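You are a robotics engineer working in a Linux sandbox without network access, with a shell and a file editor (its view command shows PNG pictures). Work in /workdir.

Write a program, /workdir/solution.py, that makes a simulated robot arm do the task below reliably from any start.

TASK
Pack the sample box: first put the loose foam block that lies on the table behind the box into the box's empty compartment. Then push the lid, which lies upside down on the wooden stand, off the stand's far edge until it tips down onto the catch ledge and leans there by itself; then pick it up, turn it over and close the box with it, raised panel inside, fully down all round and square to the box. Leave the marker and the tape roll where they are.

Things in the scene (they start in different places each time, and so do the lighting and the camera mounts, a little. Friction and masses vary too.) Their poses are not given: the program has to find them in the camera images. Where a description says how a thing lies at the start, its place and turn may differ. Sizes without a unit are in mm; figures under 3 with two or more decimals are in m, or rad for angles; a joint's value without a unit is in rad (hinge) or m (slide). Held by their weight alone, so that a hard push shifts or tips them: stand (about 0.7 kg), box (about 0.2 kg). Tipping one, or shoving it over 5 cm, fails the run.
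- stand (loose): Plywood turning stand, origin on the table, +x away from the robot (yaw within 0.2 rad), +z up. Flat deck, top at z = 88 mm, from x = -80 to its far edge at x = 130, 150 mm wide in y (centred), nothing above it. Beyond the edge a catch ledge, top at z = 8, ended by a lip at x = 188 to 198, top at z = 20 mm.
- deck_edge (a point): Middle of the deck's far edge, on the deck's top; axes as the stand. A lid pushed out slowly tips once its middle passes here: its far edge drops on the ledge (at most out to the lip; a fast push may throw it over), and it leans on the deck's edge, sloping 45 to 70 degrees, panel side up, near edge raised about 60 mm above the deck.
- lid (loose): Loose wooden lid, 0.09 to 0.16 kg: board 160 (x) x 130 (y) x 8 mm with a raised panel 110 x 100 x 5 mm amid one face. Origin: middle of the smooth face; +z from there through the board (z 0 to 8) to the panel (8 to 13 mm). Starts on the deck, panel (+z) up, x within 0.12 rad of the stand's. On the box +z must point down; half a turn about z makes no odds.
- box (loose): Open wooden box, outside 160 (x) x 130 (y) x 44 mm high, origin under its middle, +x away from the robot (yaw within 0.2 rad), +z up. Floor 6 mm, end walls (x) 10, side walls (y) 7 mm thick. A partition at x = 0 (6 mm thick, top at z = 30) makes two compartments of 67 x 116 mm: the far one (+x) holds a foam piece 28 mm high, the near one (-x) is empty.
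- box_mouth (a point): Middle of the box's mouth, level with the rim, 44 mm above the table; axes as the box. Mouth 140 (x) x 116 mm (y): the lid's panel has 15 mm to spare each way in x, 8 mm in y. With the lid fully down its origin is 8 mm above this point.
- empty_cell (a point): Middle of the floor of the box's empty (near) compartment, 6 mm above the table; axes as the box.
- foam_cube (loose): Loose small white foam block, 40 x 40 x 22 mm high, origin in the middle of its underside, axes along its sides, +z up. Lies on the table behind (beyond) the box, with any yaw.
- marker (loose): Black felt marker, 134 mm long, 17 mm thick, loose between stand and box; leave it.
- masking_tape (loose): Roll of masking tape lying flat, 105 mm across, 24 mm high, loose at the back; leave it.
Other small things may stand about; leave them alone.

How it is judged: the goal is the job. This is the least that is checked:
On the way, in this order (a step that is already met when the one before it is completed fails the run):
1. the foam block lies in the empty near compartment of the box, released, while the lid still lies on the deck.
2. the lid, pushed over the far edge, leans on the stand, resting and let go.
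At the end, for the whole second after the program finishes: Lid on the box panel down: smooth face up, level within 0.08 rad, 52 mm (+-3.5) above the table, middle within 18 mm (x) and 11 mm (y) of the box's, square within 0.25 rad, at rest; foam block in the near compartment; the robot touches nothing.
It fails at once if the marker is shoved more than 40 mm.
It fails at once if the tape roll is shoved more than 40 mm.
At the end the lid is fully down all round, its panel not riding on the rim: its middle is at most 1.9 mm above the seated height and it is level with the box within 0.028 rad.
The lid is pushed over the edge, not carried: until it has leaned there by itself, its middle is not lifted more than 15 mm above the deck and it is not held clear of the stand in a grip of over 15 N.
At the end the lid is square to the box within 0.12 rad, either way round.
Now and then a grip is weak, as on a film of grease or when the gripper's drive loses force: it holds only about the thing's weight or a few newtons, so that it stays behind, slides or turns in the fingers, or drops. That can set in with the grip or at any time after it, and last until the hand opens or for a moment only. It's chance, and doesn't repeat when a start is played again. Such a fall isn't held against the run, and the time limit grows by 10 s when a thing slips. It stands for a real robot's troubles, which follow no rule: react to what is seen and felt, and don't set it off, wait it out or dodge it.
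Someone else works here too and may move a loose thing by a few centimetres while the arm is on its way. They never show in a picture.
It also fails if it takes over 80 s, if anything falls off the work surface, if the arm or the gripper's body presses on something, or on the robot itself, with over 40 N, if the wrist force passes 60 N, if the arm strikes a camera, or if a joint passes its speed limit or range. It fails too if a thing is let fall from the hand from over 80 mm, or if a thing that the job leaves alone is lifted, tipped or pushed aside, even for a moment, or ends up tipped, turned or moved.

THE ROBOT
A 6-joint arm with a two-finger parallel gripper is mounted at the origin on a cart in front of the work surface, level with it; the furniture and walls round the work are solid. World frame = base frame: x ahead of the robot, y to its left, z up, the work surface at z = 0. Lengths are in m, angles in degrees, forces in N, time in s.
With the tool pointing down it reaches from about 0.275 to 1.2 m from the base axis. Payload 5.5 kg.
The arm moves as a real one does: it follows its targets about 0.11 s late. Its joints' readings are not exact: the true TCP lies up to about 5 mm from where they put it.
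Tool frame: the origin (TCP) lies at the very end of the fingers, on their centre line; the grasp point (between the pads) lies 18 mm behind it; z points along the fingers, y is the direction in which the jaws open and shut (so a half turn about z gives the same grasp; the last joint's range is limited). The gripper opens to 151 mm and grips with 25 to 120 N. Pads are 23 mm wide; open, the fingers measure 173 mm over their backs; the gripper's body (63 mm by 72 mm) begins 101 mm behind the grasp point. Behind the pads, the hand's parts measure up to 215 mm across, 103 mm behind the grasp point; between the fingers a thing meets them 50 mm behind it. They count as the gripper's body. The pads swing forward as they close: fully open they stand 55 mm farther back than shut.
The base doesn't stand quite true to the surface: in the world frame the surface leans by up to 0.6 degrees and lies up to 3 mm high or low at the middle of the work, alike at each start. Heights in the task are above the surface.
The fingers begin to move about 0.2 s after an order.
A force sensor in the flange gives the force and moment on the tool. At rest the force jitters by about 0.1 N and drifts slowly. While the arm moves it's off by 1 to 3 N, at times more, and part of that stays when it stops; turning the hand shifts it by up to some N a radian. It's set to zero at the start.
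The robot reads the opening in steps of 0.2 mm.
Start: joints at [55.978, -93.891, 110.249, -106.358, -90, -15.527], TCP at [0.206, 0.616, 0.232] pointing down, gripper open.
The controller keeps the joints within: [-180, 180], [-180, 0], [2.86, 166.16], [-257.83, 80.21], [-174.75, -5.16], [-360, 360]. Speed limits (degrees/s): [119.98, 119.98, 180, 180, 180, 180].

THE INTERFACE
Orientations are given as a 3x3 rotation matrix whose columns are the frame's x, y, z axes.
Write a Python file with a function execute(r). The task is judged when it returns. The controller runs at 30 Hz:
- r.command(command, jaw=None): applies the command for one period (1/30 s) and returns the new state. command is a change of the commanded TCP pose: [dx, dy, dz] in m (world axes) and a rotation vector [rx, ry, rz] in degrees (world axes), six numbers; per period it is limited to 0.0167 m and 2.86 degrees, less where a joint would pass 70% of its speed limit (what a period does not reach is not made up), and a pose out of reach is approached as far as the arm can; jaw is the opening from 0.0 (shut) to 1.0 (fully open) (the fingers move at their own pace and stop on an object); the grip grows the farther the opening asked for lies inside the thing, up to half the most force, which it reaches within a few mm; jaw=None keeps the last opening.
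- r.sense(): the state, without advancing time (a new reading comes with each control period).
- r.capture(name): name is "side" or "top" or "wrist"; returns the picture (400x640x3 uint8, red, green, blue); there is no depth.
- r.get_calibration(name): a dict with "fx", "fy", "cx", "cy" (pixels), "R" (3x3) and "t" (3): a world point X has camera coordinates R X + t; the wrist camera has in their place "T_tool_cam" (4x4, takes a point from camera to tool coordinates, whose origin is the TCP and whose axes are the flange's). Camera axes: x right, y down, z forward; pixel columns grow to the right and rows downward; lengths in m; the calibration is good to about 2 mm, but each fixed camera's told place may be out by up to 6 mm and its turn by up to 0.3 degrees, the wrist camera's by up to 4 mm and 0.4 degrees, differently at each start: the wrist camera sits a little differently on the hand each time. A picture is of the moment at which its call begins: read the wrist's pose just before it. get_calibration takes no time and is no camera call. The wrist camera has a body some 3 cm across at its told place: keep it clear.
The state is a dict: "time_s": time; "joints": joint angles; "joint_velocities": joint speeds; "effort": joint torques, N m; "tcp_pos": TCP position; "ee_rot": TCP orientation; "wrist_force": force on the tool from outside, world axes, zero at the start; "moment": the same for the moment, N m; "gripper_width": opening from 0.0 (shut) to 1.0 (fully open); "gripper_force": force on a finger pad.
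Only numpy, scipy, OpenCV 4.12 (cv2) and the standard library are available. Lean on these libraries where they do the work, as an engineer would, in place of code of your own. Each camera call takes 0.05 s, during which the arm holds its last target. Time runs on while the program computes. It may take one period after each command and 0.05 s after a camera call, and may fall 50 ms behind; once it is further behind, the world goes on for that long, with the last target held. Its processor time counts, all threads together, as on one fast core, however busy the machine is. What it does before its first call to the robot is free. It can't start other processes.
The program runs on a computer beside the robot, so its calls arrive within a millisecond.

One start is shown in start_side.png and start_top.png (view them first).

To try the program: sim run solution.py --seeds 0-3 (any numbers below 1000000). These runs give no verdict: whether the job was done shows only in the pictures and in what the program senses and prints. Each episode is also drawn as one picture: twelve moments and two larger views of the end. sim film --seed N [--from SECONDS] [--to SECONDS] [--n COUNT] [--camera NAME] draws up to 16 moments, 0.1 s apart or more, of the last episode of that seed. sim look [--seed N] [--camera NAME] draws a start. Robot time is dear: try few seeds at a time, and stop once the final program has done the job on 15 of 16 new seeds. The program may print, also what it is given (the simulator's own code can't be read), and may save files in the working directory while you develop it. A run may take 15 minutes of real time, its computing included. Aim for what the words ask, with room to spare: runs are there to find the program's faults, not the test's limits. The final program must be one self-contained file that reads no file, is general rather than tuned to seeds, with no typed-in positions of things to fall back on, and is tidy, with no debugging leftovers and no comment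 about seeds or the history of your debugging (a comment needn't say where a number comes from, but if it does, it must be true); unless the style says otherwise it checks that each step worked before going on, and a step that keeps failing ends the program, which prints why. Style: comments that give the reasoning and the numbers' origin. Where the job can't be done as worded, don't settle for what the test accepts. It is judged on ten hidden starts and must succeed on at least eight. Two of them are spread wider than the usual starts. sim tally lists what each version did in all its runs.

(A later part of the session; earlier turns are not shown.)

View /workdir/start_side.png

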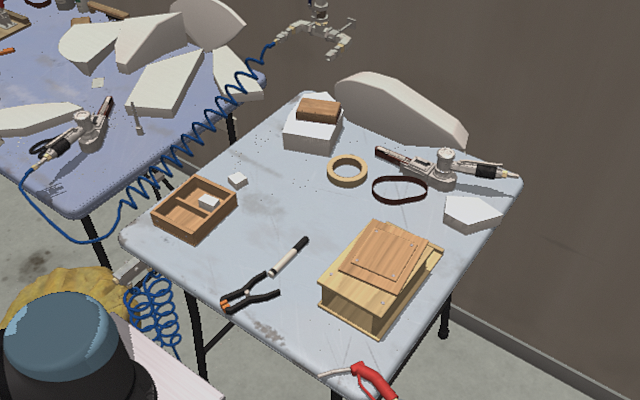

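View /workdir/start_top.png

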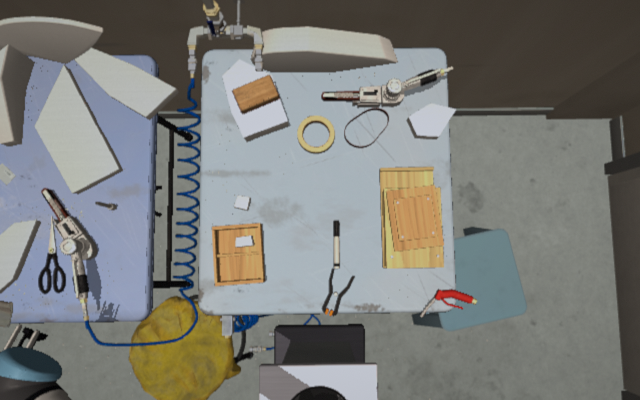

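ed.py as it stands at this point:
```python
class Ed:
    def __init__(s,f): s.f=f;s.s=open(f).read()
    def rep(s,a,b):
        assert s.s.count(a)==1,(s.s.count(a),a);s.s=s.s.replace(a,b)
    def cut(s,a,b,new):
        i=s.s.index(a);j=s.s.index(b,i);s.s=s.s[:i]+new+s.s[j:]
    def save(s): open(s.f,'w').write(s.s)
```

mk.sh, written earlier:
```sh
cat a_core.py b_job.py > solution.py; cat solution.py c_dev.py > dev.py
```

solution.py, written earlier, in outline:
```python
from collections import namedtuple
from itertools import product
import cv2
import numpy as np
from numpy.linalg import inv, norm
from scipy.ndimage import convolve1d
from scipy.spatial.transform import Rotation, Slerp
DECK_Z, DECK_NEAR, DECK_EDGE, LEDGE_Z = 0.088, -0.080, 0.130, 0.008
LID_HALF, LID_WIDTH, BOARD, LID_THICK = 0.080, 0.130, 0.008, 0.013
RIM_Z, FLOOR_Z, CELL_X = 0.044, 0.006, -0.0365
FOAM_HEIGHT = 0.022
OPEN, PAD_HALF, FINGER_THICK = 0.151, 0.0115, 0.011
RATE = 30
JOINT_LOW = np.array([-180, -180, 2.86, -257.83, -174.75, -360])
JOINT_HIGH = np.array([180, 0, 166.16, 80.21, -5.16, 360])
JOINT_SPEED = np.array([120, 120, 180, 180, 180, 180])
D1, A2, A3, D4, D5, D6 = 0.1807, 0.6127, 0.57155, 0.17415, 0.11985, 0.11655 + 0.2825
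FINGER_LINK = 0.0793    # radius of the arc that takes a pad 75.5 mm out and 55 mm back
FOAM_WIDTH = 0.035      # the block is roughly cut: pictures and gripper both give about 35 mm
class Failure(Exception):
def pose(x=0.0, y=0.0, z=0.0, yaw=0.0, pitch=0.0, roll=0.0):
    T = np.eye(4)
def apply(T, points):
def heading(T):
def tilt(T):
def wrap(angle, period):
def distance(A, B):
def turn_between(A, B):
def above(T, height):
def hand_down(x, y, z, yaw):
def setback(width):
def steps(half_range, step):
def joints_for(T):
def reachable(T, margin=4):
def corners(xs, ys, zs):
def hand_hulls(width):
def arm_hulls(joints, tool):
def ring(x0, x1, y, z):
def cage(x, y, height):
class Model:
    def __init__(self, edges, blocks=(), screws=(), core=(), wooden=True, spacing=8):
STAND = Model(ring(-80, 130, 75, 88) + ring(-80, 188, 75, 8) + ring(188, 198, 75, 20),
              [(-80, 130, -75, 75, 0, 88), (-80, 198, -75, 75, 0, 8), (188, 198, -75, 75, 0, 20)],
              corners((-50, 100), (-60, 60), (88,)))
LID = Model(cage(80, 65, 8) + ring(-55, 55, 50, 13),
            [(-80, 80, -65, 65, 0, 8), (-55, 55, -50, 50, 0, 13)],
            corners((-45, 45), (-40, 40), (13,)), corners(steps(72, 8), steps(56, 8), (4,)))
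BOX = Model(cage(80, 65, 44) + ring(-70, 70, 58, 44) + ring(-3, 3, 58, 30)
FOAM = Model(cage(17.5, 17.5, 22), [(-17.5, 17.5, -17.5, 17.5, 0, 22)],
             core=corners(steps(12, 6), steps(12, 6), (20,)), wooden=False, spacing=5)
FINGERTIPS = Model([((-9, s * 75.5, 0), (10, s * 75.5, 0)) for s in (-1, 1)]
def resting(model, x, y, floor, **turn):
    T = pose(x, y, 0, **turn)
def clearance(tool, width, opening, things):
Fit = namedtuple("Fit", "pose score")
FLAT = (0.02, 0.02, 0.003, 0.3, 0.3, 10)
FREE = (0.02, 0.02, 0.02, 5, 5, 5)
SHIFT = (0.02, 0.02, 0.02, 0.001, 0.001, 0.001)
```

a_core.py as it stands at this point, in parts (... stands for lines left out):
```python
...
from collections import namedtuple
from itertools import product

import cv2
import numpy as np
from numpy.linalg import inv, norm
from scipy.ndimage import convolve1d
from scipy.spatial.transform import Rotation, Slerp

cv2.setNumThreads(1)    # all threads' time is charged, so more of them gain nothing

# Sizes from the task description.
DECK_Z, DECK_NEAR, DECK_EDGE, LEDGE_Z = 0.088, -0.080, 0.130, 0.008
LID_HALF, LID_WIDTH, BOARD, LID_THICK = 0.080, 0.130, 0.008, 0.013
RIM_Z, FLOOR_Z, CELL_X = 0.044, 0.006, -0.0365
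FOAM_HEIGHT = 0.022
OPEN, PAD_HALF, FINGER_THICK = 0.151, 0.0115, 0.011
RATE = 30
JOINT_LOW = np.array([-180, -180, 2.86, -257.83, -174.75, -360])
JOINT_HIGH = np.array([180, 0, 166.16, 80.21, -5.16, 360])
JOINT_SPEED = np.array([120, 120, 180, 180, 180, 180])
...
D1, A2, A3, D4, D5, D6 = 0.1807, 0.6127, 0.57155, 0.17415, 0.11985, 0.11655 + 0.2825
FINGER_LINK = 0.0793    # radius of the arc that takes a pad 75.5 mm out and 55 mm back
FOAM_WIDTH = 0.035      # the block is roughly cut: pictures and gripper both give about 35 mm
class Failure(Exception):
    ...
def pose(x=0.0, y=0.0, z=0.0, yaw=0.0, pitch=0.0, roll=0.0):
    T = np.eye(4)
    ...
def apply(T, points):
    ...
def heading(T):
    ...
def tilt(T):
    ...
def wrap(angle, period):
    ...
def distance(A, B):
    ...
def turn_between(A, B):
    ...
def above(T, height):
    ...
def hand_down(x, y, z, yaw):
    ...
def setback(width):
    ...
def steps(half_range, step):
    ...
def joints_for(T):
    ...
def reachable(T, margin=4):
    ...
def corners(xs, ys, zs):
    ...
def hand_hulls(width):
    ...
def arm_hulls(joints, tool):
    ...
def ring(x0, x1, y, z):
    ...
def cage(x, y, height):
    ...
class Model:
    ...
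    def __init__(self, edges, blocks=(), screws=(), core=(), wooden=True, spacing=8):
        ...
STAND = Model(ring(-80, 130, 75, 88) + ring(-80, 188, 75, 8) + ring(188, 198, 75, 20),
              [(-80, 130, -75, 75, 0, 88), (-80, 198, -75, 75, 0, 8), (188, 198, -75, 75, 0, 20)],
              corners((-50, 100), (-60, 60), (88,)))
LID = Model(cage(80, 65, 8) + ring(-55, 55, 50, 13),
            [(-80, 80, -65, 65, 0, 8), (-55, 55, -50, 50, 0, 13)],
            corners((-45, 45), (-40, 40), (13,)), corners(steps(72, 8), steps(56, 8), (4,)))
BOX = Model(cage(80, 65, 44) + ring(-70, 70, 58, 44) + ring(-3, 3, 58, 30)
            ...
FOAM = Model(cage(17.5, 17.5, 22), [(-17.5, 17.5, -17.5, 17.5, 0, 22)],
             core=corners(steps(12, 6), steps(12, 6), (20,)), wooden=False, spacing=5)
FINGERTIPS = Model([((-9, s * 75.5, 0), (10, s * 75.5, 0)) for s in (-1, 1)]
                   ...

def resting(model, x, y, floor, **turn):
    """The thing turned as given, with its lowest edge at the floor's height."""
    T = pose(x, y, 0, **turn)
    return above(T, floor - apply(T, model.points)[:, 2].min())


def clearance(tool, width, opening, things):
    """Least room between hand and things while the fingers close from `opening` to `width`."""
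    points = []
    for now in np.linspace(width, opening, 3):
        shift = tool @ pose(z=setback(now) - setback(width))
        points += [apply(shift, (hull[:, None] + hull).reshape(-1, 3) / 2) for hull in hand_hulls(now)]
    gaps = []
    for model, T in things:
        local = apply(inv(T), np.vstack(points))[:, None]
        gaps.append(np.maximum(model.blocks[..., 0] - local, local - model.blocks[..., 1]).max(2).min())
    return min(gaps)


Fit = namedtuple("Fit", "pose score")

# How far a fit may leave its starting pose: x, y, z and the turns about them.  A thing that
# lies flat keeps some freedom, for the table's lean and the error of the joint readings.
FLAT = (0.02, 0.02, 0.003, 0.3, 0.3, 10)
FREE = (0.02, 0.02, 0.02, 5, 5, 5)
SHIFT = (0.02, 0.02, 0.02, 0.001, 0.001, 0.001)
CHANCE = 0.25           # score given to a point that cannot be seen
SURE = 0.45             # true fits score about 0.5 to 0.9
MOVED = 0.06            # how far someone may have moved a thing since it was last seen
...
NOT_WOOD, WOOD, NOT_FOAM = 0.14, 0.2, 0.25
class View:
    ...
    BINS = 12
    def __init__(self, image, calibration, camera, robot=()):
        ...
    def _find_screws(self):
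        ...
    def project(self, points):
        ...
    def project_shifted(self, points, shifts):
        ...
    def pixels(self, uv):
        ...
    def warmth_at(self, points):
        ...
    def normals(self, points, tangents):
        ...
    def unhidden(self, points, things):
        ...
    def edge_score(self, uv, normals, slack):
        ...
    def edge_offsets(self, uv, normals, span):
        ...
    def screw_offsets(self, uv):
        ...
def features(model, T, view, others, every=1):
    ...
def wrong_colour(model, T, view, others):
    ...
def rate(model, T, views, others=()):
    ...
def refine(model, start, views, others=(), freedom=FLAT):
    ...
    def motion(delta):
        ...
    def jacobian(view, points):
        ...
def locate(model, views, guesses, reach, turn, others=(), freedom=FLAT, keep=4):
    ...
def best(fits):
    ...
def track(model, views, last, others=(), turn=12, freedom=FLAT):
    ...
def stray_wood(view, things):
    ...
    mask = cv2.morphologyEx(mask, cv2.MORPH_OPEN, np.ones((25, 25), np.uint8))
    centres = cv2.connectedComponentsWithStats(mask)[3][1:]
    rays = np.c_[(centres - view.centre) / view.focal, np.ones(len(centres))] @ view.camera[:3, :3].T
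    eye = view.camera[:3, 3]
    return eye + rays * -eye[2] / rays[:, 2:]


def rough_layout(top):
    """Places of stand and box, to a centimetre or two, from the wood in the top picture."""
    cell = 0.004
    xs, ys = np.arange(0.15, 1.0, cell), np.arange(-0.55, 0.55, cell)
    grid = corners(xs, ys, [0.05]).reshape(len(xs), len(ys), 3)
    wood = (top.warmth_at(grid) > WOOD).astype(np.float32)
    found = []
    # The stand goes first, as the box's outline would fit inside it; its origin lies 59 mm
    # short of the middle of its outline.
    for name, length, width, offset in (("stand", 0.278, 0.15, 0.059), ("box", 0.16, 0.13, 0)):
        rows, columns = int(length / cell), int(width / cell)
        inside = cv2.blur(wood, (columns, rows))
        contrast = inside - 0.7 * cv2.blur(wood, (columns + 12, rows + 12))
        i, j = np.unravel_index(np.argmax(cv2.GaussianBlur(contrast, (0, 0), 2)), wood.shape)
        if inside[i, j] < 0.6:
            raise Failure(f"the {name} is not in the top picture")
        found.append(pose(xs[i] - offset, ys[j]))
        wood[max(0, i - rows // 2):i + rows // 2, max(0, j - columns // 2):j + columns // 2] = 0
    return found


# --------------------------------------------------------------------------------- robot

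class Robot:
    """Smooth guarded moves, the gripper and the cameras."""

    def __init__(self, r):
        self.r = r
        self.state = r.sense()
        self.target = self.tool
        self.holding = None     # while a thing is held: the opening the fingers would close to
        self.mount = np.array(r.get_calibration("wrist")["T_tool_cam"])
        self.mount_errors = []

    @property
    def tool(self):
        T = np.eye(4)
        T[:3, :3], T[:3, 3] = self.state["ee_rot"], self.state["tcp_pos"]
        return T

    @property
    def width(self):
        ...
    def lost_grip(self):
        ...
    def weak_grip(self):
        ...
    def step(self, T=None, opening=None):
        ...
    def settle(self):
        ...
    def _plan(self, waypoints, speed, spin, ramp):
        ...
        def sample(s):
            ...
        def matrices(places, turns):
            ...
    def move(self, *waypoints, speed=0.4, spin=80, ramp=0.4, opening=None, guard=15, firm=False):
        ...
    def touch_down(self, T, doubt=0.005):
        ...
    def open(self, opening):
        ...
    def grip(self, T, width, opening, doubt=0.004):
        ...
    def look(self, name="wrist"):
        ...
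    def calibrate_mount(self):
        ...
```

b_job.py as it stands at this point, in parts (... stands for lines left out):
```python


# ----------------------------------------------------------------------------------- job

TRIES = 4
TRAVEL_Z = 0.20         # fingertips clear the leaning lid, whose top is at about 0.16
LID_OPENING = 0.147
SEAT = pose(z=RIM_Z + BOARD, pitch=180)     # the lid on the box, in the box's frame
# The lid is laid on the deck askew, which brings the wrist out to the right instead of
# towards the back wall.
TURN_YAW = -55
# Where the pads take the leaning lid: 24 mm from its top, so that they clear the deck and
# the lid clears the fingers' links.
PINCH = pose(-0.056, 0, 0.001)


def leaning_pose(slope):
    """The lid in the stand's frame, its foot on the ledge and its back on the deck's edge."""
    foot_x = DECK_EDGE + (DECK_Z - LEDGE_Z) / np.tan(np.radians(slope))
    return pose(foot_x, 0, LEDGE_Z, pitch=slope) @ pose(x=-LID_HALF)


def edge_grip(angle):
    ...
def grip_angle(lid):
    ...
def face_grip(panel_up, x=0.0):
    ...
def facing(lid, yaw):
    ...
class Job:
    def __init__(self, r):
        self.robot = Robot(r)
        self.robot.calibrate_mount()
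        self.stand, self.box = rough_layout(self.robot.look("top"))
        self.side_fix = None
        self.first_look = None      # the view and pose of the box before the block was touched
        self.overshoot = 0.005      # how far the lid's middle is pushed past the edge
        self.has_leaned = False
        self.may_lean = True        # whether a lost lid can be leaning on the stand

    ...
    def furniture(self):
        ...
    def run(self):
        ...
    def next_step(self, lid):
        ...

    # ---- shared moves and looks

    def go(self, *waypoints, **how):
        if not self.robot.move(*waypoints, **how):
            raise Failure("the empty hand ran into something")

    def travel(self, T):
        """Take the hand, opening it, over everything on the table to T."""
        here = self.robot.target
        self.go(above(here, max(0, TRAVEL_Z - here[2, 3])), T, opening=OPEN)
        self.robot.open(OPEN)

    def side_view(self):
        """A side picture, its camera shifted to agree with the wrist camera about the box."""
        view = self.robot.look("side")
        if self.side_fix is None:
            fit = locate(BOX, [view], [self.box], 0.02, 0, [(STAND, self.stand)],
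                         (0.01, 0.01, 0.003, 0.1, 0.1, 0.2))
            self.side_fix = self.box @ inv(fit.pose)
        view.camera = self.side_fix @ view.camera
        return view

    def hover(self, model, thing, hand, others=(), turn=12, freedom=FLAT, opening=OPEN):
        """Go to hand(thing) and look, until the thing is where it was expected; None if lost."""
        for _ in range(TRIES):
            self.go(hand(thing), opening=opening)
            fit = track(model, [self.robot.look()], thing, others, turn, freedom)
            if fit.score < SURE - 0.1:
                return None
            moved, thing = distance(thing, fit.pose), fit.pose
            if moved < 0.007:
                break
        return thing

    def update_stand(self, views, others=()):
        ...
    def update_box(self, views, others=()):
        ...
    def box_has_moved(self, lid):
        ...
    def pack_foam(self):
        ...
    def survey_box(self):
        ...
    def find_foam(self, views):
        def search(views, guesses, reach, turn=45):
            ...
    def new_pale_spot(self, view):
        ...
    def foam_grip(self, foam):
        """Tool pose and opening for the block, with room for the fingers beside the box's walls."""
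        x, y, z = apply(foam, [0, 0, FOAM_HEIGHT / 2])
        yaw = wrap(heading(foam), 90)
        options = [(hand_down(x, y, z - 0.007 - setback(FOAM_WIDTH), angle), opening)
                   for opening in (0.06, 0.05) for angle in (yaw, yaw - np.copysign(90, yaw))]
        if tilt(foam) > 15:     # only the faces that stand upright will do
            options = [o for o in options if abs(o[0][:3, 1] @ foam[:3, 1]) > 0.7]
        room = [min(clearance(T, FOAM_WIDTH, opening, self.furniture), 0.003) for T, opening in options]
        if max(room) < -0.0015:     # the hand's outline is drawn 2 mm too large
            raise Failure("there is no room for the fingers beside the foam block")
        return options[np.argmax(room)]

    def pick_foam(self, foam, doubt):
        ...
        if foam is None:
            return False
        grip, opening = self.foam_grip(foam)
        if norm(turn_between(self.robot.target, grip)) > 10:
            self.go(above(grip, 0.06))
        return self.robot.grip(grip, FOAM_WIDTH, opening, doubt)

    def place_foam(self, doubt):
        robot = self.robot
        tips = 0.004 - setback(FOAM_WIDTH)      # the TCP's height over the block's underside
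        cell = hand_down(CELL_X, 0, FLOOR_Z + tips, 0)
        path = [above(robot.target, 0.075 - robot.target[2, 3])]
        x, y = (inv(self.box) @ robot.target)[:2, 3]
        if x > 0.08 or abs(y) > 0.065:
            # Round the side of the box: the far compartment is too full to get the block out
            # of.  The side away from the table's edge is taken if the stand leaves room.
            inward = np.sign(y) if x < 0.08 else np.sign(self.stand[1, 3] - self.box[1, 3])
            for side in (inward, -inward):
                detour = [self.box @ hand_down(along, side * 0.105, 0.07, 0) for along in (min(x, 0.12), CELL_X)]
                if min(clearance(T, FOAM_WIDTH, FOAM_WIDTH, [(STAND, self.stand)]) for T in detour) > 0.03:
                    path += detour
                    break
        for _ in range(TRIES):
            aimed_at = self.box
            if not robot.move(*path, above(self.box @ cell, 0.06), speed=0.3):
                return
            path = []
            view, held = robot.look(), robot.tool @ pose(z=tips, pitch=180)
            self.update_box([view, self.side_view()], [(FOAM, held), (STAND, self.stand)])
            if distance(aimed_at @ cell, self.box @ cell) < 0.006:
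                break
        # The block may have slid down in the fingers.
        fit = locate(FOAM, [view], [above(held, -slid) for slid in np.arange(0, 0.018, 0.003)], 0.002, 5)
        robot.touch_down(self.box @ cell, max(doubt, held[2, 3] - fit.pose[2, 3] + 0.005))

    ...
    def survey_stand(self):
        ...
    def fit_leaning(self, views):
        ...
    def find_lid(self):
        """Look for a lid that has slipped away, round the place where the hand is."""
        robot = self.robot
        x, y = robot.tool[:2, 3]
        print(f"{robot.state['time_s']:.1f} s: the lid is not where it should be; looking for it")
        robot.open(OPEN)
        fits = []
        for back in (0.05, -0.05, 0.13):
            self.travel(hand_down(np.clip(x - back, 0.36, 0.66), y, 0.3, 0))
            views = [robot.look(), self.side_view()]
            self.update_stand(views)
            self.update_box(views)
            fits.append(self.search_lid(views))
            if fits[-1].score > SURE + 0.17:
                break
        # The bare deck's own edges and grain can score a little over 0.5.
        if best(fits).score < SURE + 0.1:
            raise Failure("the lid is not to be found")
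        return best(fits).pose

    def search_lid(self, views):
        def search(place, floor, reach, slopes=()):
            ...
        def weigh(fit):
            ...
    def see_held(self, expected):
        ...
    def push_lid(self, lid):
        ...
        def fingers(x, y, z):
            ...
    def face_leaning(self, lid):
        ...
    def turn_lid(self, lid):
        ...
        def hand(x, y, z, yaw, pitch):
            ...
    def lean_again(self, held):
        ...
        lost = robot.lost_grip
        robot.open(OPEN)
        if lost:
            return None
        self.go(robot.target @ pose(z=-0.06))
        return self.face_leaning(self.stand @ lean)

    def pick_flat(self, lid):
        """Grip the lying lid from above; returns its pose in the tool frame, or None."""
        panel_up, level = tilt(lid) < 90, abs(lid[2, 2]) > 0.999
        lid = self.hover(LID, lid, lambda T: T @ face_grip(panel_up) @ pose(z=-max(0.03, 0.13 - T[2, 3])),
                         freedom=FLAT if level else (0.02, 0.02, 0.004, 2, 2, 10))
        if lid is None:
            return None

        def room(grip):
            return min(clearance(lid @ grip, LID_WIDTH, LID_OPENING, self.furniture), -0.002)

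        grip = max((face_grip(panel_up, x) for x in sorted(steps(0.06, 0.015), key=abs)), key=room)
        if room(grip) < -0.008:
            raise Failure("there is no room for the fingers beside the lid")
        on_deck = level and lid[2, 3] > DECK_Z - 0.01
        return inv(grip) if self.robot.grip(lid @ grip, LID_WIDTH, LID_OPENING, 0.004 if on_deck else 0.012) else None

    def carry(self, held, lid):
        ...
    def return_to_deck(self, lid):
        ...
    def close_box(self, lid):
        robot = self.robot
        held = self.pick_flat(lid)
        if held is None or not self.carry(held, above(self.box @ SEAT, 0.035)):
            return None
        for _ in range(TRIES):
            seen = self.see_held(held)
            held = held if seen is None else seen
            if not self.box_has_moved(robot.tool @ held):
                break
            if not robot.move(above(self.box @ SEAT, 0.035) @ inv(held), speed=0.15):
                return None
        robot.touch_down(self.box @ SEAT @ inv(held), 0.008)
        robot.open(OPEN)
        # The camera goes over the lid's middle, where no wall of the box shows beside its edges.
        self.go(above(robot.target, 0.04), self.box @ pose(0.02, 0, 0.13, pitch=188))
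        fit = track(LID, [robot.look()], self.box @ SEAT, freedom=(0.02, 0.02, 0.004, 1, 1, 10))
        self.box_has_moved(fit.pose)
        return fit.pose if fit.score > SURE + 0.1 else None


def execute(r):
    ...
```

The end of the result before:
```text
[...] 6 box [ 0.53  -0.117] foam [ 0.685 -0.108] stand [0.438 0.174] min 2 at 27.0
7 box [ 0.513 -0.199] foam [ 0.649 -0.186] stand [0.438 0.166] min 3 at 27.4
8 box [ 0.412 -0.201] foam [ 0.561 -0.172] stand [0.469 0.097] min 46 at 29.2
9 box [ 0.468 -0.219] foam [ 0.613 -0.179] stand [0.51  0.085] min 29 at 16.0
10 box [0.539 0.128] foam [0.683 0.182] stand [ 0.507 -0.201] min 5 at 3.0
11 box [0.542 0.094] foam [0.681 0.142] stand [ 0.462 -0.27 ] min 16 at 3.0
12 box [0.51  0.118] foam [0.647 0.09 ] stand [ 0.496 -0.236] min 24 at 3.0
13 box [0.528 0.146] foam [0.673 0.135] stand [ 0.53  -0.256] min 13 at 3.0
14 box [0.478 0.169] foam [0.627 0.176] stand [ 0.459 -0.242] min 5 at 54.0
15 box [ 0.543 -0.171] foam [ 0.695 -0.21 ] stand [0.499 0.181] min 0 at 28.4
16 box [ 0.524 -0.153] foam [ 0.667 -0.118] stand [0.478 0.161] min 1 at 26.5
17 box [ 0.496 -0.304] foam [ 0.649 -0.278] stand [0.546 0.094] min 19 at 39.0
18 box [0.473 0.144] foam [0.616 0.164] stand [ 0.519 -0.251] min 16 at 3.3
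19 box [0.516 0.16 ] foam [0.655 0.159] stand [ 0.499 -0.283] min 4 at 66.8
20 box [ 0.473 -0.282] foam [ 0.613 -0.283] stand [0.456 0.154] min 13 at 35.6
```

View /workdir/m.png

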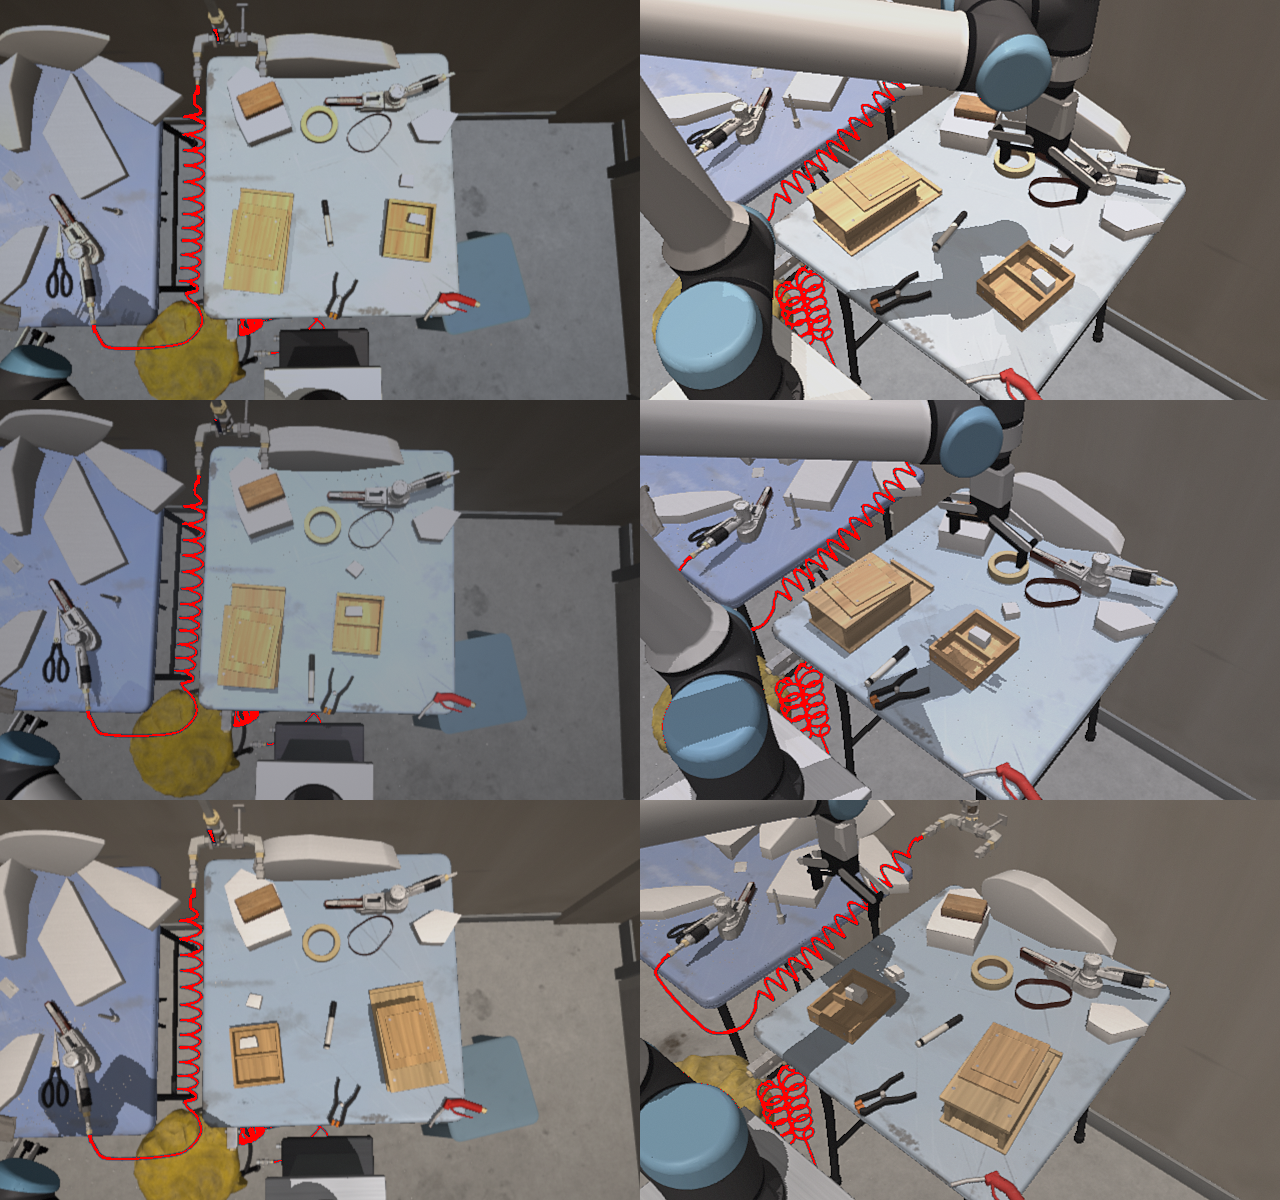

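```bash
cd /workdir; cat > v.py <<'E'
from solution import *
import pickle
from scipy.optimize import least_squares
from scipy.spatial import cKDTree
np.set_printoptions(precision=3,suppress=True,linewidth=170)
def blue(v):
    im=v.image.astype(float);return ((im[...,2]-im[...,0])/(im[...,2]+15)>.5).astype(np.uint8)
xs=np.arange(.38,.79,.05);ys=np.arange(.24,.42,.002);zs=np.arange(-.02,.3,.002);G=corners(xs,ys,zs);tot=0;R=[]
for n in range(1,21):
    F,V,L=pickle.load(open('data/r%s.pk'%n,'rb'));cams={i:c for f in F for i,c in f['v']}
    B=[f for f in F if f['m']=='BOX'][0]['T']
    if B[1,3]<0: continue
    t=View(*V[1][:4]);g=locate(BOX,[t],[B],.03,0,freedom=(.01,.01,.001,.01,.01,.01));t.camera=B@inv(g.pose)@t.camera
    # a side picture with the arm at the stand
    i=[i for i,x in enumerate(V) if i>2 and 'R' in x[1] and x[4]['tcp_pos'][1]<0][0];s=View(*V[i][:4]);s.camera=cams[i];D=[]
    for v in(t,s):
        m=cv2.dilate(blue(v),cv2.getStructuringElement(2,(31,31)));d=cv2.GaussianBlur(cv2.distanceTransform(m,2,5),(0,0),1)-16
        D.append((d.take(v.pixels(v.project(G)))*apply(inv(v.camera),G)[:,2]/v.focal[0]).reshape(len(xs),-1))
    k=(D[0]+D[1]).argmax(1);R.append(np.c_[G.reshape(len(xs),-1,3)[np.arange(len(xs)),k],D[0].max(1),D[1].max(1)])
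A=np.median(R,0);print(np.c_[A,np.std(R,0)[:,1:3]])
X=np.arange(.36,.8,.004);H=np.c_[X,np.polyval(np.polyfit(A[:,0],A[:,1],1),X),np.polyval(np.polyfit(A[1:,0],A[1:,2],2),X)];np.save('hose.npy',H);K=cKDTree(H)
for n in range(21):
    F,V,L=pickle.load(open('data/r%s.pk'%n,'rb'));d=[]
    for s in L[::3]:
        P=np.vstack([(h[:,None]+h).reshape(-1,3)/2 for h in hand_hulls(s['gripper_width']*OPEN)])@s['ee_rot'].T+s['tcp_pos'];d.append(K.query(P)[0].min())
    d=np.array(d);t=np.array([s['time_s'] for s in L[::3]]);print(n,[int(1e3*d[(t>=a)&(t<b)].min()) for a,b in((0,2.3),(2.3,14),(14,23),(23,35),(35,99))])
E
python3 v.py
```

```text
[[0.38  0.336 0.066 0.016 0.019 0.008 0.019]
 [0.43  0.35  0.04  0.023 0.02  0.003 0.004]
 [0.48  0.344 0.054 0.022 0.021 0.003 0.004]
 [0.53  0.338 0.07  0.024 0.022 0.002 0.004]
 [0.58  0.33  0.09  0.024 0.022 0.002 0.003]
 [0.63  0.322 0.114 0.023 0.023 0.004 0.007]
 [0.68  0.318 0.134 0.024 0.021 0.004 0.014]
 [0.73  0.312 0.164 0.024 0.022 0.004 0.008]
 [0.78  0.306 0.194 0.025 0.022 0.002 0.004]]
0 [211, 72, 367, 46, 167]
1 [193, 53, 115, 379, 27]
2 [198, 45, 193, 495, 28]
3 [231, 356, 402, 162, 128]
4 [244, 402, 493, 163, 128]
5 [243, 389, 116, 80, 111]
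6 [233, 318, 116, 78, 101]
7 [241, 390, 115, 88, 119]
8 [253, 426, 168, 131, 152]
9 [248, 371, 168, 139, 179]
10 [197, 62, 426, 395, 96]
11 [209, 101, 513, 500, 126]
12 [212, 149, 433, 458, 106]
13 [201, 109, 479, 455, 83]
14 [217, 72, 352, 448, 84]
15 [234, 338, 89, 49, 106]
16 [237, 304, 116, 82, 113]
17 [248, 419, 266, 140, 119]
18 [221, 85, 381, 460, 94]
19 [207, 98, 323, 484, 72]
20 [249, 420, 131, 106, 98]
```

```bash
cd /workdir; python3 - <<'E'
from ed import Ed
e=Ed('a_core.py')
e.cut('def clearance(','Fit = namedtuple','''def hand_points(width, opening):
    """Points on the hand while it closes from `opening` to `width`, the tips at one depth."""
    points = [corners(steps(0.036, 0.036), steps(0.036, 0.036), (-0.14, -0.17, -0.2))]    # its body
    for now in np.linspace(width, opening, 3):
        points += [(hull[:, None] + hull).reshape(-1, 3) / 2 + [0, 0, setback(now) - setback(width)]
                   for hull in hand_hulls(now)]
    return np.unique(np.vstack(points), axis=0)


def clearance(points, things):
    """Least distance from the points to the things' blocks; negative inside one."""
    gaps = []
    for model, T in things:
        local = apply(inv(T), points)[:, None]
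        gaps.append(np.maximum(model.blocks[..., 0] - local, local - model.blocks[..., 1]).max(2).min())
    return min(gaps)


''')
e.rep('from scipy.spatial.transform','from scipy.spatial import KDTree\nfrom scipy.spatial.transform')
e.rep('''    return found

''','''    return found


def find_hose(views):
    """Points along the axis of the blue coiled air hose that hangs beside the table."""
    xs = np.arange(0.4, 0.81, 0.04)
    grid = np.stack(np.meshgrid(xs, steps(0.45, 0.004), np.arange(0, 0.3, 0.004), indexing="ij"), -1)
    grid = grid.reshape(len(xs), -1, 3)
    depths = []
    for view in views:
        red, _, blue = cv2.split(view.image.astype(np.float32))
        # Thickening by 15 pixels merges the turns into a band whose ridge is the axis.
        band = cv2.dilate((blue - red > 0.45 * (blue + 15)).astype(np.uint8),
                          cv2.getStructuringElement(cv2.MORPH_ELLIPSE, (31, 31)))
        depths.append(cv2.distanceTransform(band, cv2.DIST_L2, 5).take(view.pixels(view.project(grid))))
    peak = np.arange(len(xs)), np.sum(depths, axis=0).argmax(1)
    ridge = grid[peak][np.min(depths, axis=0)[peak] > 17]
    if len(ridge) < 5:
        return np.empty((0, 3))
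    # A hanging hose is close to a parabola.
    x = np.arange(xs[0], xs[-1], 0.005)
    return np.c_[x, np.vander(x, 3) @ np.polyfit(ridge[:, 0], ridge[:, 1:], 2)]

''')
e.save()
e=Ed('b_job.py')
e.rep('''LID_OPENING = 0.147
''','''LID_OPENING = 0.147     # on the way to the lid: 8 mm to spare on each side
LID_RELEASE = 0.140
HOSE_ROOM = 0.045       # the coil's 23 mm radius in the pictures, the cameras' error and a margin
''')
e.rep('''        self.stand, self.box = rough_layout(self.robot.look("top"))
''','''        top, side = self.robot.look("top"), self.robot.look("side")
        self.stand, self.box = rough_layout(top)
        self.hose = KDTree(find_hose([top, side]))
''')
e.cut('    def travel(','    def side_view','''    def hose_room(self, tool, width, opening, rise=0.16):
        """Room to spare between hose and hand, at this pose and on the way straight up from it."""
        points = apply(tool, hand_points(width, opening))
        swept = points + corners([0], [0], np.arange(0, rise + 0.001, 0.02))[:, None]
        return self.hose.query(swept, distance_upper_bound=0.1)[0].min() - HOSE_ROOM

    def travel(self, T):
        """Take the hand, opening it, over everything on the table to T."""
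        here = self.robot.target
        high = above(here, max(0, TRAVEL_Z - here[2, 3]))
        if self.hose_room(here, OPEN, OPEN) < 0:
            self.go(high)
        self.go(high, T, opening=OPEN)
        self.robot.open(OPEN)

''')
e.cut('''        """Tool pose and opening for the block''','    def place_foam','''        """Tool pose and opening for the block that keep clear of the box's walls and the hose."""
        x, y, z = apply(foam, [0, 0, FOAM_HEIGHT / 2])
        yaw = wrap(heading(foam), 90)
        options = [(hand_down(x, y, z - 0.007 - setback(FOAM_WIDTH), angle), opening)
                   for opening in (0.06, 0.05) for angle in (yaw, yaw - np.copysign(90, yaw))]
        if tilt(foam) > 15:     # only the faces that stand upright will do
            options = [(T, opening) for T, opening in options if abs(T[:3, 1] @ foam[:3, 1]) > 0.7]
        walls = np.array([clearance(apply(T, hand_points(FOAM_WIDTH, opening)), self.furniture)
                          for T, opening in options])
        hose = np.array([self.hose_room(T, FOAM_WIDTH, opening) for T, opening in options])
        fits = walls > -0.0015      # the hand's outline is drawn 2 mm too large
        if not fits.any():
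            raise Failure("there is no room for the fingers beside the foam block")
        return options[np.argmax(fits + np.minimum(walls, 0.003) + np.minimum(hose, 0))]

    def pick_foam(self, foam, doubt):
        robot = self.robot
        grip, _ = self.foam_grip(foam)
        if self.hose_room(grip, OPEN, OPEN) < 0.05:     # turn and close the hand above the hose
            self.go(above(grip, TRAVEL_Z), opening=0.06)
            robot.open(0.06)
        foam = self.hover(FOAM, foam, lambda T: above(self.foam_grip(T)[0], 0.06),
                          self.furniture, 45, opening=0.06)
        if foam is None:
            return False
        grip, opening = self.foam_grip(foam)
        if norm(turn_between(robot.target, grip)) > 10:
            self.go(above(grip, 0.06))
        return robot.grip(grip, FOAM_WIDTH, opening, doubt)

''')
e.rep('''                if min(clearance(T, FOAM_WIDTH, FOAM_WIDTH, [(STAND, self.stand)]) for T in detour) > 0.03:
''','''                if all(clearance(apply(T, hand), [(STAND, self.stand)]) > 0.03
                       and self.hose_room(T, FOAM_WIDTH, FOAM_WIDTH, 0) > 0 for T in detour):
''')
e.rep('''            inward = np''','''            hand = hand_points(FOAM_WIDTH, FOAM_WIDTH)
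            inward = np''')
e.rep('''        robot.open(OPEN)
        fits = []''','''        robot.open(max(robot.width, LID_RELEASE))
        fits = []''')
e.cut('    def pick_flat','        for _ in range(TRIES):\n            seen = self.see_held(held)\n            held = held if seen is None else seen','''    def pick_flat(self, lid, goal):
        """Lift the lying lid by a grip from above that also suits the goal.

        Returns the lid's pose in the tool frame, or None if it could not be lifted.
        """
        robot = self.robot
        panel_up, level = tilt(lid) < 90, abs(lid[2, 2]) > 0.999
        hand = hand_points(LID_WIDTH, LID_OPENING)
        for _ in range(2):
            lid = self.hover(LID, lid, lambda T: T @ face_grip(panel_up) @ pose(z=-max(0.03, 0.13 - T[2, 3])),
                             freedom=FLAT if level else (0.02, 0.02, 0.004, 2, 2, 10))
            if lid is None:
                return None
            # The grip is as near the lid's middle as the surroundings at both ends allow.
            grips = [face_grip(panel_up, x) for x in sorted(steps(0.06, 0.015), key=abs)]
            walls = np.array([clearance(apply(lid @ grip, hand), self.furniture) for grip in grips])
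            hose = np.array([min(self.hose_room(T @ grip, LID_WIDTH, LID_RELEASE, 0.02) for T in (lid, goal))
                             for grip in grips])
            fits = walls > -0.008       # a finger may touch down a little early
            if not fits.any():
                raise Failure("there is no room for the fingers beside the lid")
            grip = grips[np.argmax(fits + np.minimum(walls, -0.002) + np.minimum(hose, 0))]
            on_deck = level and lid[2, 3] > DECK_Z - 0.01
            if robot.grip(lid @ grip, LID_WIDTH, LID_OPENING, 0.004 if on_deck else 0.012):
                # A short lift shows whether the grip holds while the lid can still be put back.
                start = robot.target
                if robot.move(above(start, 0.015), speed=0.08, ramp=0.3, firm=True):
                    return inv(grip)
                if not robot.lost_grip:
                    robot.move(start, speed=0.009, ramp=0.1, guard=2.5)
            robot.open(LID_OPENING)
        return None

    def carry(self, held, lid):
        """Lift the lid above the deck's height and bring it to this pose; False if it drops."""
        robot = self.robot
        here, there, start = robot.target, lid @ inv(held), robot.target @ held
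        height = DECK_Z + 0.035 + LID_HALF * np.sin(np.radians(tilt(start)))
        arrived = robot.move(above(here, max(0, height - start[2, 3])),
                             above(there, max(0, height - lid[2, 3])), there, speed=0.3)
        if not (arrived or robot.lost_grip):
            raise Failure("the carried lid ran into something")
        return arrived

    def return_to_deck(self, lid):
        """Lay a lid that has fallen panel up on the deck again, ready to be pushed."""
        goal = self.stand @ pose(0.09, 0, DECK_Z)
        held = self.pick_flat(lid, goal)
        if held is None or not self.carry(held, above(goal, 0.03)):
            return None
        self.robot.touch_down(goal @ inv(held), 0.008)
        self.robot.open(OPEN)
        self.overshoot = 0.005
        return self.hover(LID, goal, lambda T: above(T @ face_grip(True), 0.06))

    def close_box(self, lid):
        robot = self.robot
        held = self.pick_flat(lid, self.box @ SEAT)
        if held is None or not self.carry(held, above(self.box @ SEAT, 0.035)):
            return None
''')
e.cut('        robot.touch_down(self.box @ SEAT @ inv(held), 0.008)','        fit = track(LID, [robot.look()], self.box @ SEAT','''        seat = self.box @ SEAT @ inv(held)
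        robot.touch_down(seat, 0.008 if self.hose_room(seat, LID_WIDTH, LID_WIDTH) > -0.015 else 0.025)
        robot.open(LID_RELEASE)
        # The camera goes over the lid's middle, where no wall of the box shows beside its edges.
        self.go(above(robot.target, 0.05), self.box @ pose(0.02, 0, 0.13, pitch=188))
''')
e.save()
E
sh mk.sh; mkdir -p looks; for s in 6 18 $(seq 100 199); do p=$(sim look --seed $s --camera top | sed 's/picture: //'); mv $p looks/$s.png; done
cat > v.py <<'E'
from solution import *
import pickle,glob,time
np.set_printoptions(precision=3,suppress=True,linewidth=170)
for f in glob.glob('data/a_*'):
    D,L=pickle.load(open(f,'rb'));vs=[View(d['img'],d['cal'],inv(np.vstack([np.c_[d['cal']['R'],d['cal']['t']],[0,0,0,1]]))) for d in D[:2]];t=time.time();print(find_hose(vs)[6::20],time.time()-t)
print(KDTree(np.empty((0,3))).query(np.zeros((2,2,3)),distance_upper_bound=.1)[0].min())
F,V,L=pickle.load(open('data/r6.pk','rb'));ref=cv2.cvtColor(V[1][0],7);S=cv2.SIFT_create();k0,d0=S.detectAndCompute(ref,None);R=[]
for f in glob.glob('looks/*'):
    im=cv2.imread(f)[...,::-1].copy();k,d=S.detectAndCompute(cv2.cvtColor(im,7),None);m=cv2.BFMatcher(crossCheck=True).match(d,d0)
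    a=np.float32([k[x.queryIdx].pt for x in m]);b=np.float32([k0[x.trainIdx].pt for x in m]);ok=(norm(a-b,axis=1)<40)&(b[:,1]<330)&(b[:,0]<480)
    H,_=cv2.findHomography(a[ok],b[ok],cv2.RANSAC,1.5);v=View(cv2.warpPerspective(im,H,(640,400)),V[1][1],pose(.005,-.003)@V[1][2]);s,b=rough_layout(v)
    s2=locate(STAND,[v],[s],.025,15).pose;b2=locate(BOX,[v],[b],.025,15).pose;c=locate(FOAM,[v],[b2@pose(.16)],(.04,.08),45).pose
    R.append([int(f[6:-4]),*s2[:2,3],heading(s2),apply(s2,[.12,0,0])[1],*b2[:2,3],heading(b2),*c[:2,3],distance(s,s2),distance(b,b2)])
R=np.array(R);print(R.min(0),R.max(0),sep='\n')
for n,k in(('lid y',R[:,4]),('box',R[:,6]+.4*R[:,5]),('foam y',R[:,9]),('foam x',R[:,8]),('near',-R[:,1]-.3*abs(R[:,2])),('gap',-abs(R[:,2]-R[:,6]))): print(n);print(R[np.argsort(-k)[:4]])
E
python3 v.py
```

```text
[[0.43  0.347 0.052]
 [0.53  0.332 0.089]
 [0.63  0.322 0.129]
 [0.73  0.317 0.171]] 0.025559425354003906
[[0.43  0.351 0.048]
 [0.53  0.333 0.091]
 [0.63  0.321 0.133]
 [0.73  0.314 0.174]] 0.021428585052490234
inf
[  6.      0.107  -0.293 -10.752  -0.295   0.421  -0.299 -10.895   0.557  -0.297   0.001   0.   ]
[199.      0.552   0.271  11.418   0.259   0.562   0.214  13.081   0.714   0.254   0.022   0.014]
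lid y
[[185.      0.107   0.271  -5.515   0.259   0.498   0.185   9.236   0.638   0.222   0.022   0.004]
 [197.      0.47    0.192   1.728   0.195   0.473  -0.224 -10.773   0.615  -0.233   0.007   0.002]
 [186.      0.469   0.184   5.252   0.195   0.456  -0.201  -0.291   0.598  -0.225   0.007   0.004]
 [107.      0.511   0.182   5.144   0.193   0.511  -0.229  10.513   0.641  -0.189   0.006   0.001]]
box
[[158.      0.497  -0.254   2.544  -0.249   0.523   0.211  13.081   0.655   0.254   0.005   0.005]
 [141.      0.52   -0.114  -6.846  -0.129   0.516   0.211  -4.252   0.668   0.207   0.009   0.002]
 [194.      0.517  -0.193   9.141  -0.173   0.505   0.205   4.768   0.644   0.238   0.009   0.002]
 [ 18.      0.488  -0.27   -9.34   -0.29    0.47    0.214   1.986   0.619   0.249   0.013   0.   ]]
foam y
[[158.      0.497  -0.254   2.544  -0.249   0.523   0.211  13.081   0.655   0.254   0.005   0.005]
 [ 18.      0.488  -0.27   -9.34   -0.29    0.47    0.214   1.986   0.619   0.249   0.013   0.   ]
 [194.      0.517  -0.193   9.141  -0.173   0.505   0.205   4.768   0.644   0.238   0.009   0.002]
 [185.      0.107   0.271  -5.515   0.259   0.498   0.185   9.236   0.638   0.222   0.022   0.004]]
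foam x
[[152.      0.534  -0.252   1.098  -0.249   0.562   0.005  -3.674   0.714  -0.02    0.004   0.005]
 [114.      0.487  -0.255   5.11   -0.244   0.562   0.054   1.741   0.705   0.05    0.006   0.009]
 [128.      0.512  -0.175  -1.333  -0.178   0.552   0.169   6.097   0.702   0.17    0.006   0.002]
 [116.      0.461   0.083  10.531   0.105   0.54   -0.125   3.091   0.7    -0.154   0.015   0.006]]
near
[[185.      0.107   0.271  -5.515   0.259   0.498   0.185   9.236   0.638   0.222   0.022   0.004]
 [184.      0.406   0.116   4.934   0.126   0.558  -0.171  -2.946   0.698  -0.189   0.007   0.005]
 [189.      0.397   0.174  -1.176   0.172   0.445  -0.223  10.267   0.589  -0.18    0.002   0.004]
 [127.      0.416   0.155   9.333   0.174   0.499  -0.214   7.58    0.643  -0.178   0.012   0.005]]
gap
[[185.      0.107   0.271  -5.515   0.259   0.498   0.185   9.236   0.638   0.222   0.022   0.004]
 [116.      0.461   0.083  10.531   0.105   0.54   -0.125   3.091   0.7    -0.154   0.015   0.006]
 [138.      0.443   0.098  10.774   0.121   0.525  -0.142  -7.125   0.668  -0.162   0.016   0.001]
 [100.      0.529   0.055 -10.185   0.034   0.47   -0.189  10.018   0.615  -0.163   0.011   0.001]]
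```

```bash
cd /workdir; python3 - <<'E'
from ed import Ed
e=Ed('a_core.py')
e.cut('def rough_layout','def find_hose','''def rough_layout(top):
    """Poses of stand and box, to a centimetre or so, from the top picture."""
    cell = 0.004
    xs, ys = np.arange(0.275, 1.0, cell), steps(0.5, cell)      # from the arm's inner reach on
    grid = corners(xs, ys, [0.05]).reshape(len(xs), len(ys), 3)
    wood = (top.warmth_at(grid) > WOOD).astype(np.float32)
    found = []
    # The stand goes first, as the box's outline would fit inside it.
    for name, model in (("stand", STAND), ("box", BOX)):
        low, high = model.points.min(0), model.points.max(0)
        rows, columns, _ = ((high - low) / cell).astype(int)
        inside, around = (cv2.blur(wood, (columns + rim, rows + rim), borderType=cv2.BORDER_CONSTANT)
                          for rim in (0, 12))
        contrast = cv2.GaussianBlur(inside - 0.7 * around, (0, 0), 2)
        # Other things have the colour of wood, so the edges decide among the likely patches.
        peaks = np.argwhere((contrast == cv2.dilate(contrast, np.ones((31, 31)))) & (inside > 0.6))
        guesses = [pose(xs[i] - (low[0] + high[0]) / 2, ys[j]) for i, j in peaks]
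        if not guesses:
            raise Failure(f"the {name} is not in the top picture")
        found.append(locate(model, [top], guesses, 0.028, 16).pose)
        wood *= top.unhidden(grid.reshape(-1, 3) * [1, 1, 0.1], [(model, found[-1])]).reshape(wood.shape)
    return found


''')
e.save()
e=Ed('b_job.py')
e.rep('''        options = [(hand_down(x, y, z - 0.007 - setback(FOAM_WIDTH), angle), opening)
                   for opening in (0.06, 0.05) for angle in (yaw, yaw - np.copysign(90, yaw))]
''','''        options = [(pose(x, y, z - FOAM_HEIGHT / 2, angle) @ block_grip(lean), opening)
                   for opening, lean, angle in product((0.06, 0.05), (0, 20, -20), (yaw, yaw - np.copysign(90, yaw)))]
''')
e.rep('''def leaning_pose(slope):''','''def block_grip(lean):
    """Tool in the foam block's frame, leaning about the jaws' axis, 4 mm clear of the table."""
    height = 0.004 + PAD_HALF * abs(np.sin(np.radians(lean)))
    return pose(z=height, pitch=180 + lean) @ pose(z=setback(FOAM_WIDTH))


def leaning_pose(slope):''')
e.cut("        tips = 0.004 - setback(FOAM_WIDTH)","        path = [above(robot.target, 0.075",'''        grip = block_grip(np.degrees(np.arcsin(robot.target[2, 0])))
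        cell = pose(CELL_X, 0, FLOOR_Z) @ grip
''')
e.rep("self.box @ hand_down(along, side * 0.105, 0.07, 0) for","self.box @ pose(along, side * 0.105, 0.068) @ grip for")
e.rep("robot.tool @ pose(z=tips, pitch=180)","robot.tool @ inv(grip)")
e.rep("lambda T: above(self.foam_grip(T)[0], 0.06)","lambda T: self.foam_grip(T)[0] @ pose(z=-0.06)")
e.rep("self.go(above(grip, 0.06))","self.go(grip @ pose(z=-0.06))")
e.rep('''        yaw = wrap(heading(foam), 90)
''','''        now = heading(self.robot.target)
        turn = wrap(heading(foam) - now, 90)
        yaws = [wrap(now + angle, 180) if abs(now + angle) > 100 else now + angle
                for angle in (turn, turn - np.copysign(90, turn))]
''')
e.rep("(yaw, yaw - np.copysign(90, yaw)))]","yaws)]")
e.save()
E
sh mk.sh; python3 - <<'E'
s=open('v.py').read()
s=s.replace("    R.append([","""    J=Job.__new__(Job);J.stand,J.box,J.hose=s2,b2,KDTree(np.load('hose.npy'));J.robot=type('R',(),dict(target=hand_down(0,0,0,0)));g,op=J.foam_grip(c);l=s2@pose(y=.01)@leaning_pose(58)
    X=[min(.099,x+.022) for x in(J.hose_room(g,FOAM_WIDTH,op),J.hose_room(l@edge_grip(grip_angle(l)),LID_WIDTH,OPEN),max(J.hose_room(b2@SEAT@face_grip(False,x),LID_WIDTH,LID_RELEASE) for x in(0,.06)))]
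    R.append([""").replace("distance(b,b2)]","distance(b,b2),*X]")
open('v.py','w').write(s)
E
python3 v.py | tail -32
```

```text
[  6.      0.397  -0.293 -10.716  -0.295   0.421  -0.303 -12.139   0.555  -0.297   0.      0.      0.01    0.011   0.012]
[199.      0.552   0.202  11.76    0.195   0.563   0.214  11.866   0.714   0.254   0.007   0.013   0.099   0.099   0.099]
lid y
[[197.      0.47    0.192   1.743   0.195   0.473  -0.222  -9.522   0.614  -0.233   0.007   0.004   0.099   0.015   0.099]
 [186.      0.468   0.185   4.544   0.194   0.45   -0.201  -0.111   0.597  -0.226   0.001   0.001   0.099   0.018   0.099]
 [107.      0.511   0.182   5.15    0.193   0.511  -0.232  11.561   0.637  -0.189   0.      0.012   0.099   0.011   0.099]
 [187.      0.467   0.174   7.67    0.19    0.542  -0.177  -2.853   0.694  -0.209   0.003   0.008   0.099   0.025   0.099]]
box
[[158.      0.497  -0.254   2.249  -0.249   0.522   0.212  10.466   0.655   0.254   0.001   0.001   0.01    0.099   0.025]
 [141.      0.52   -0.114  -6.824  -0.128   0.516   0.211  -4.203   0.668   0.207   0.      0.001   0.023   0.099   0.012]
 [194.      0.517  -0.193   8.958  -0.174   0.504   0.204   4.128   0.644   0.239   0.001   0.002   0.018   0.099   0.028]
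 [ 18.      0.488  -0.27   -9.309  -0.29    0.47    0.214   1.937   0.619   0.248   0.      0.      0.012   0.099   0.026]]
foam y
[[158.      0.497  -0.254   2.249  -0.249   0.522   0.212  10.466   0.655   0.254   0.001   0.001   0.01    0.099   0.025]
 [ 18.      0.488  -0.27   -9.309  -0.29    0.47    0.214   1.937   0.619   0.248   0.      0.      0.012   0.099   0.026]
 [194.      0.517  -0.193   8.958  -0.174   0.504   0.204   4.128   0.644   0.239   0.001   0.002   0.018   0.099   0.028]
 [106.      0.473  -0.28   10.907  -0.257   0.45    0.177   9.685   0.581   0.221   0.001   0.001   0.027   0.099   0.066]]
foam x
[[152.      0.533  -0.25    0.544  -0.249   0.563   0.003  -2.664   0.714  -0.019   0.002   0.      0.099   0.099   0.099]
 [114.      0.487  -0.255   5.203  -0.244   0.562   0.055   1.794   0.706   0.05    0.001   0.003   0.099   0.099   0.099]
 [128.      0.511  -0.174  -1.593  -0.177   0.551   0.17    7.814   0.702   0.17    0.002   0.001   0.057   0.099   0.048]
 [116.      0.461   0.083  10.489   0.105   0.542  -0.126   4.009   0.7    -0.154   0.001   0.      0.099   0.099   0.099]]
near
[[184.      0.406   0.116   4.959   0.126   0.558  -0.168  -1.123   0.697  -0.19    0.      0.004   0.099   0.099   0.099]
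 [189.      0.397   0.174  -1.131   0.171   0.445  -0.222  10.92    0.589  -0.18    0.001   0.007   0.099   0.054   0.099]
 [127.      0.416   0.155   9.35    0.174   0.499  -0.213   7.143   0.643  -0.178   0.      0.      0.099   0.054   0.099]
 [168.      0.444   0.089   7.309   0.104   0.526  -0.225   0.328   0.664  -0.241   0.001   0.002   0.099   0.099   0.099]]
gap
[[116.      0.461   0.083  10.489   0.105   0.542  -0.126   4.009   0.7    -0.154   0.001   0.      0.099   0.099   0.099]
 [138.      0.444   0.098  10.946   0.121   0.525  -0.142  -7.102   0.668  -0.162   0.001   0.      0.099   0.099   0.099]
 [100.      0.529   0.055 -10.186   0.034   0.47   -0.189   9.998   0.615  -0.163   0.      0.      0.099   0.099   0.099]
 [129.      0.523  -0.179   9.942  -0.159   0.512   0.068  -2.906   0.674   0.088   0.      0.001   0.099   0.099   0.099]]
```

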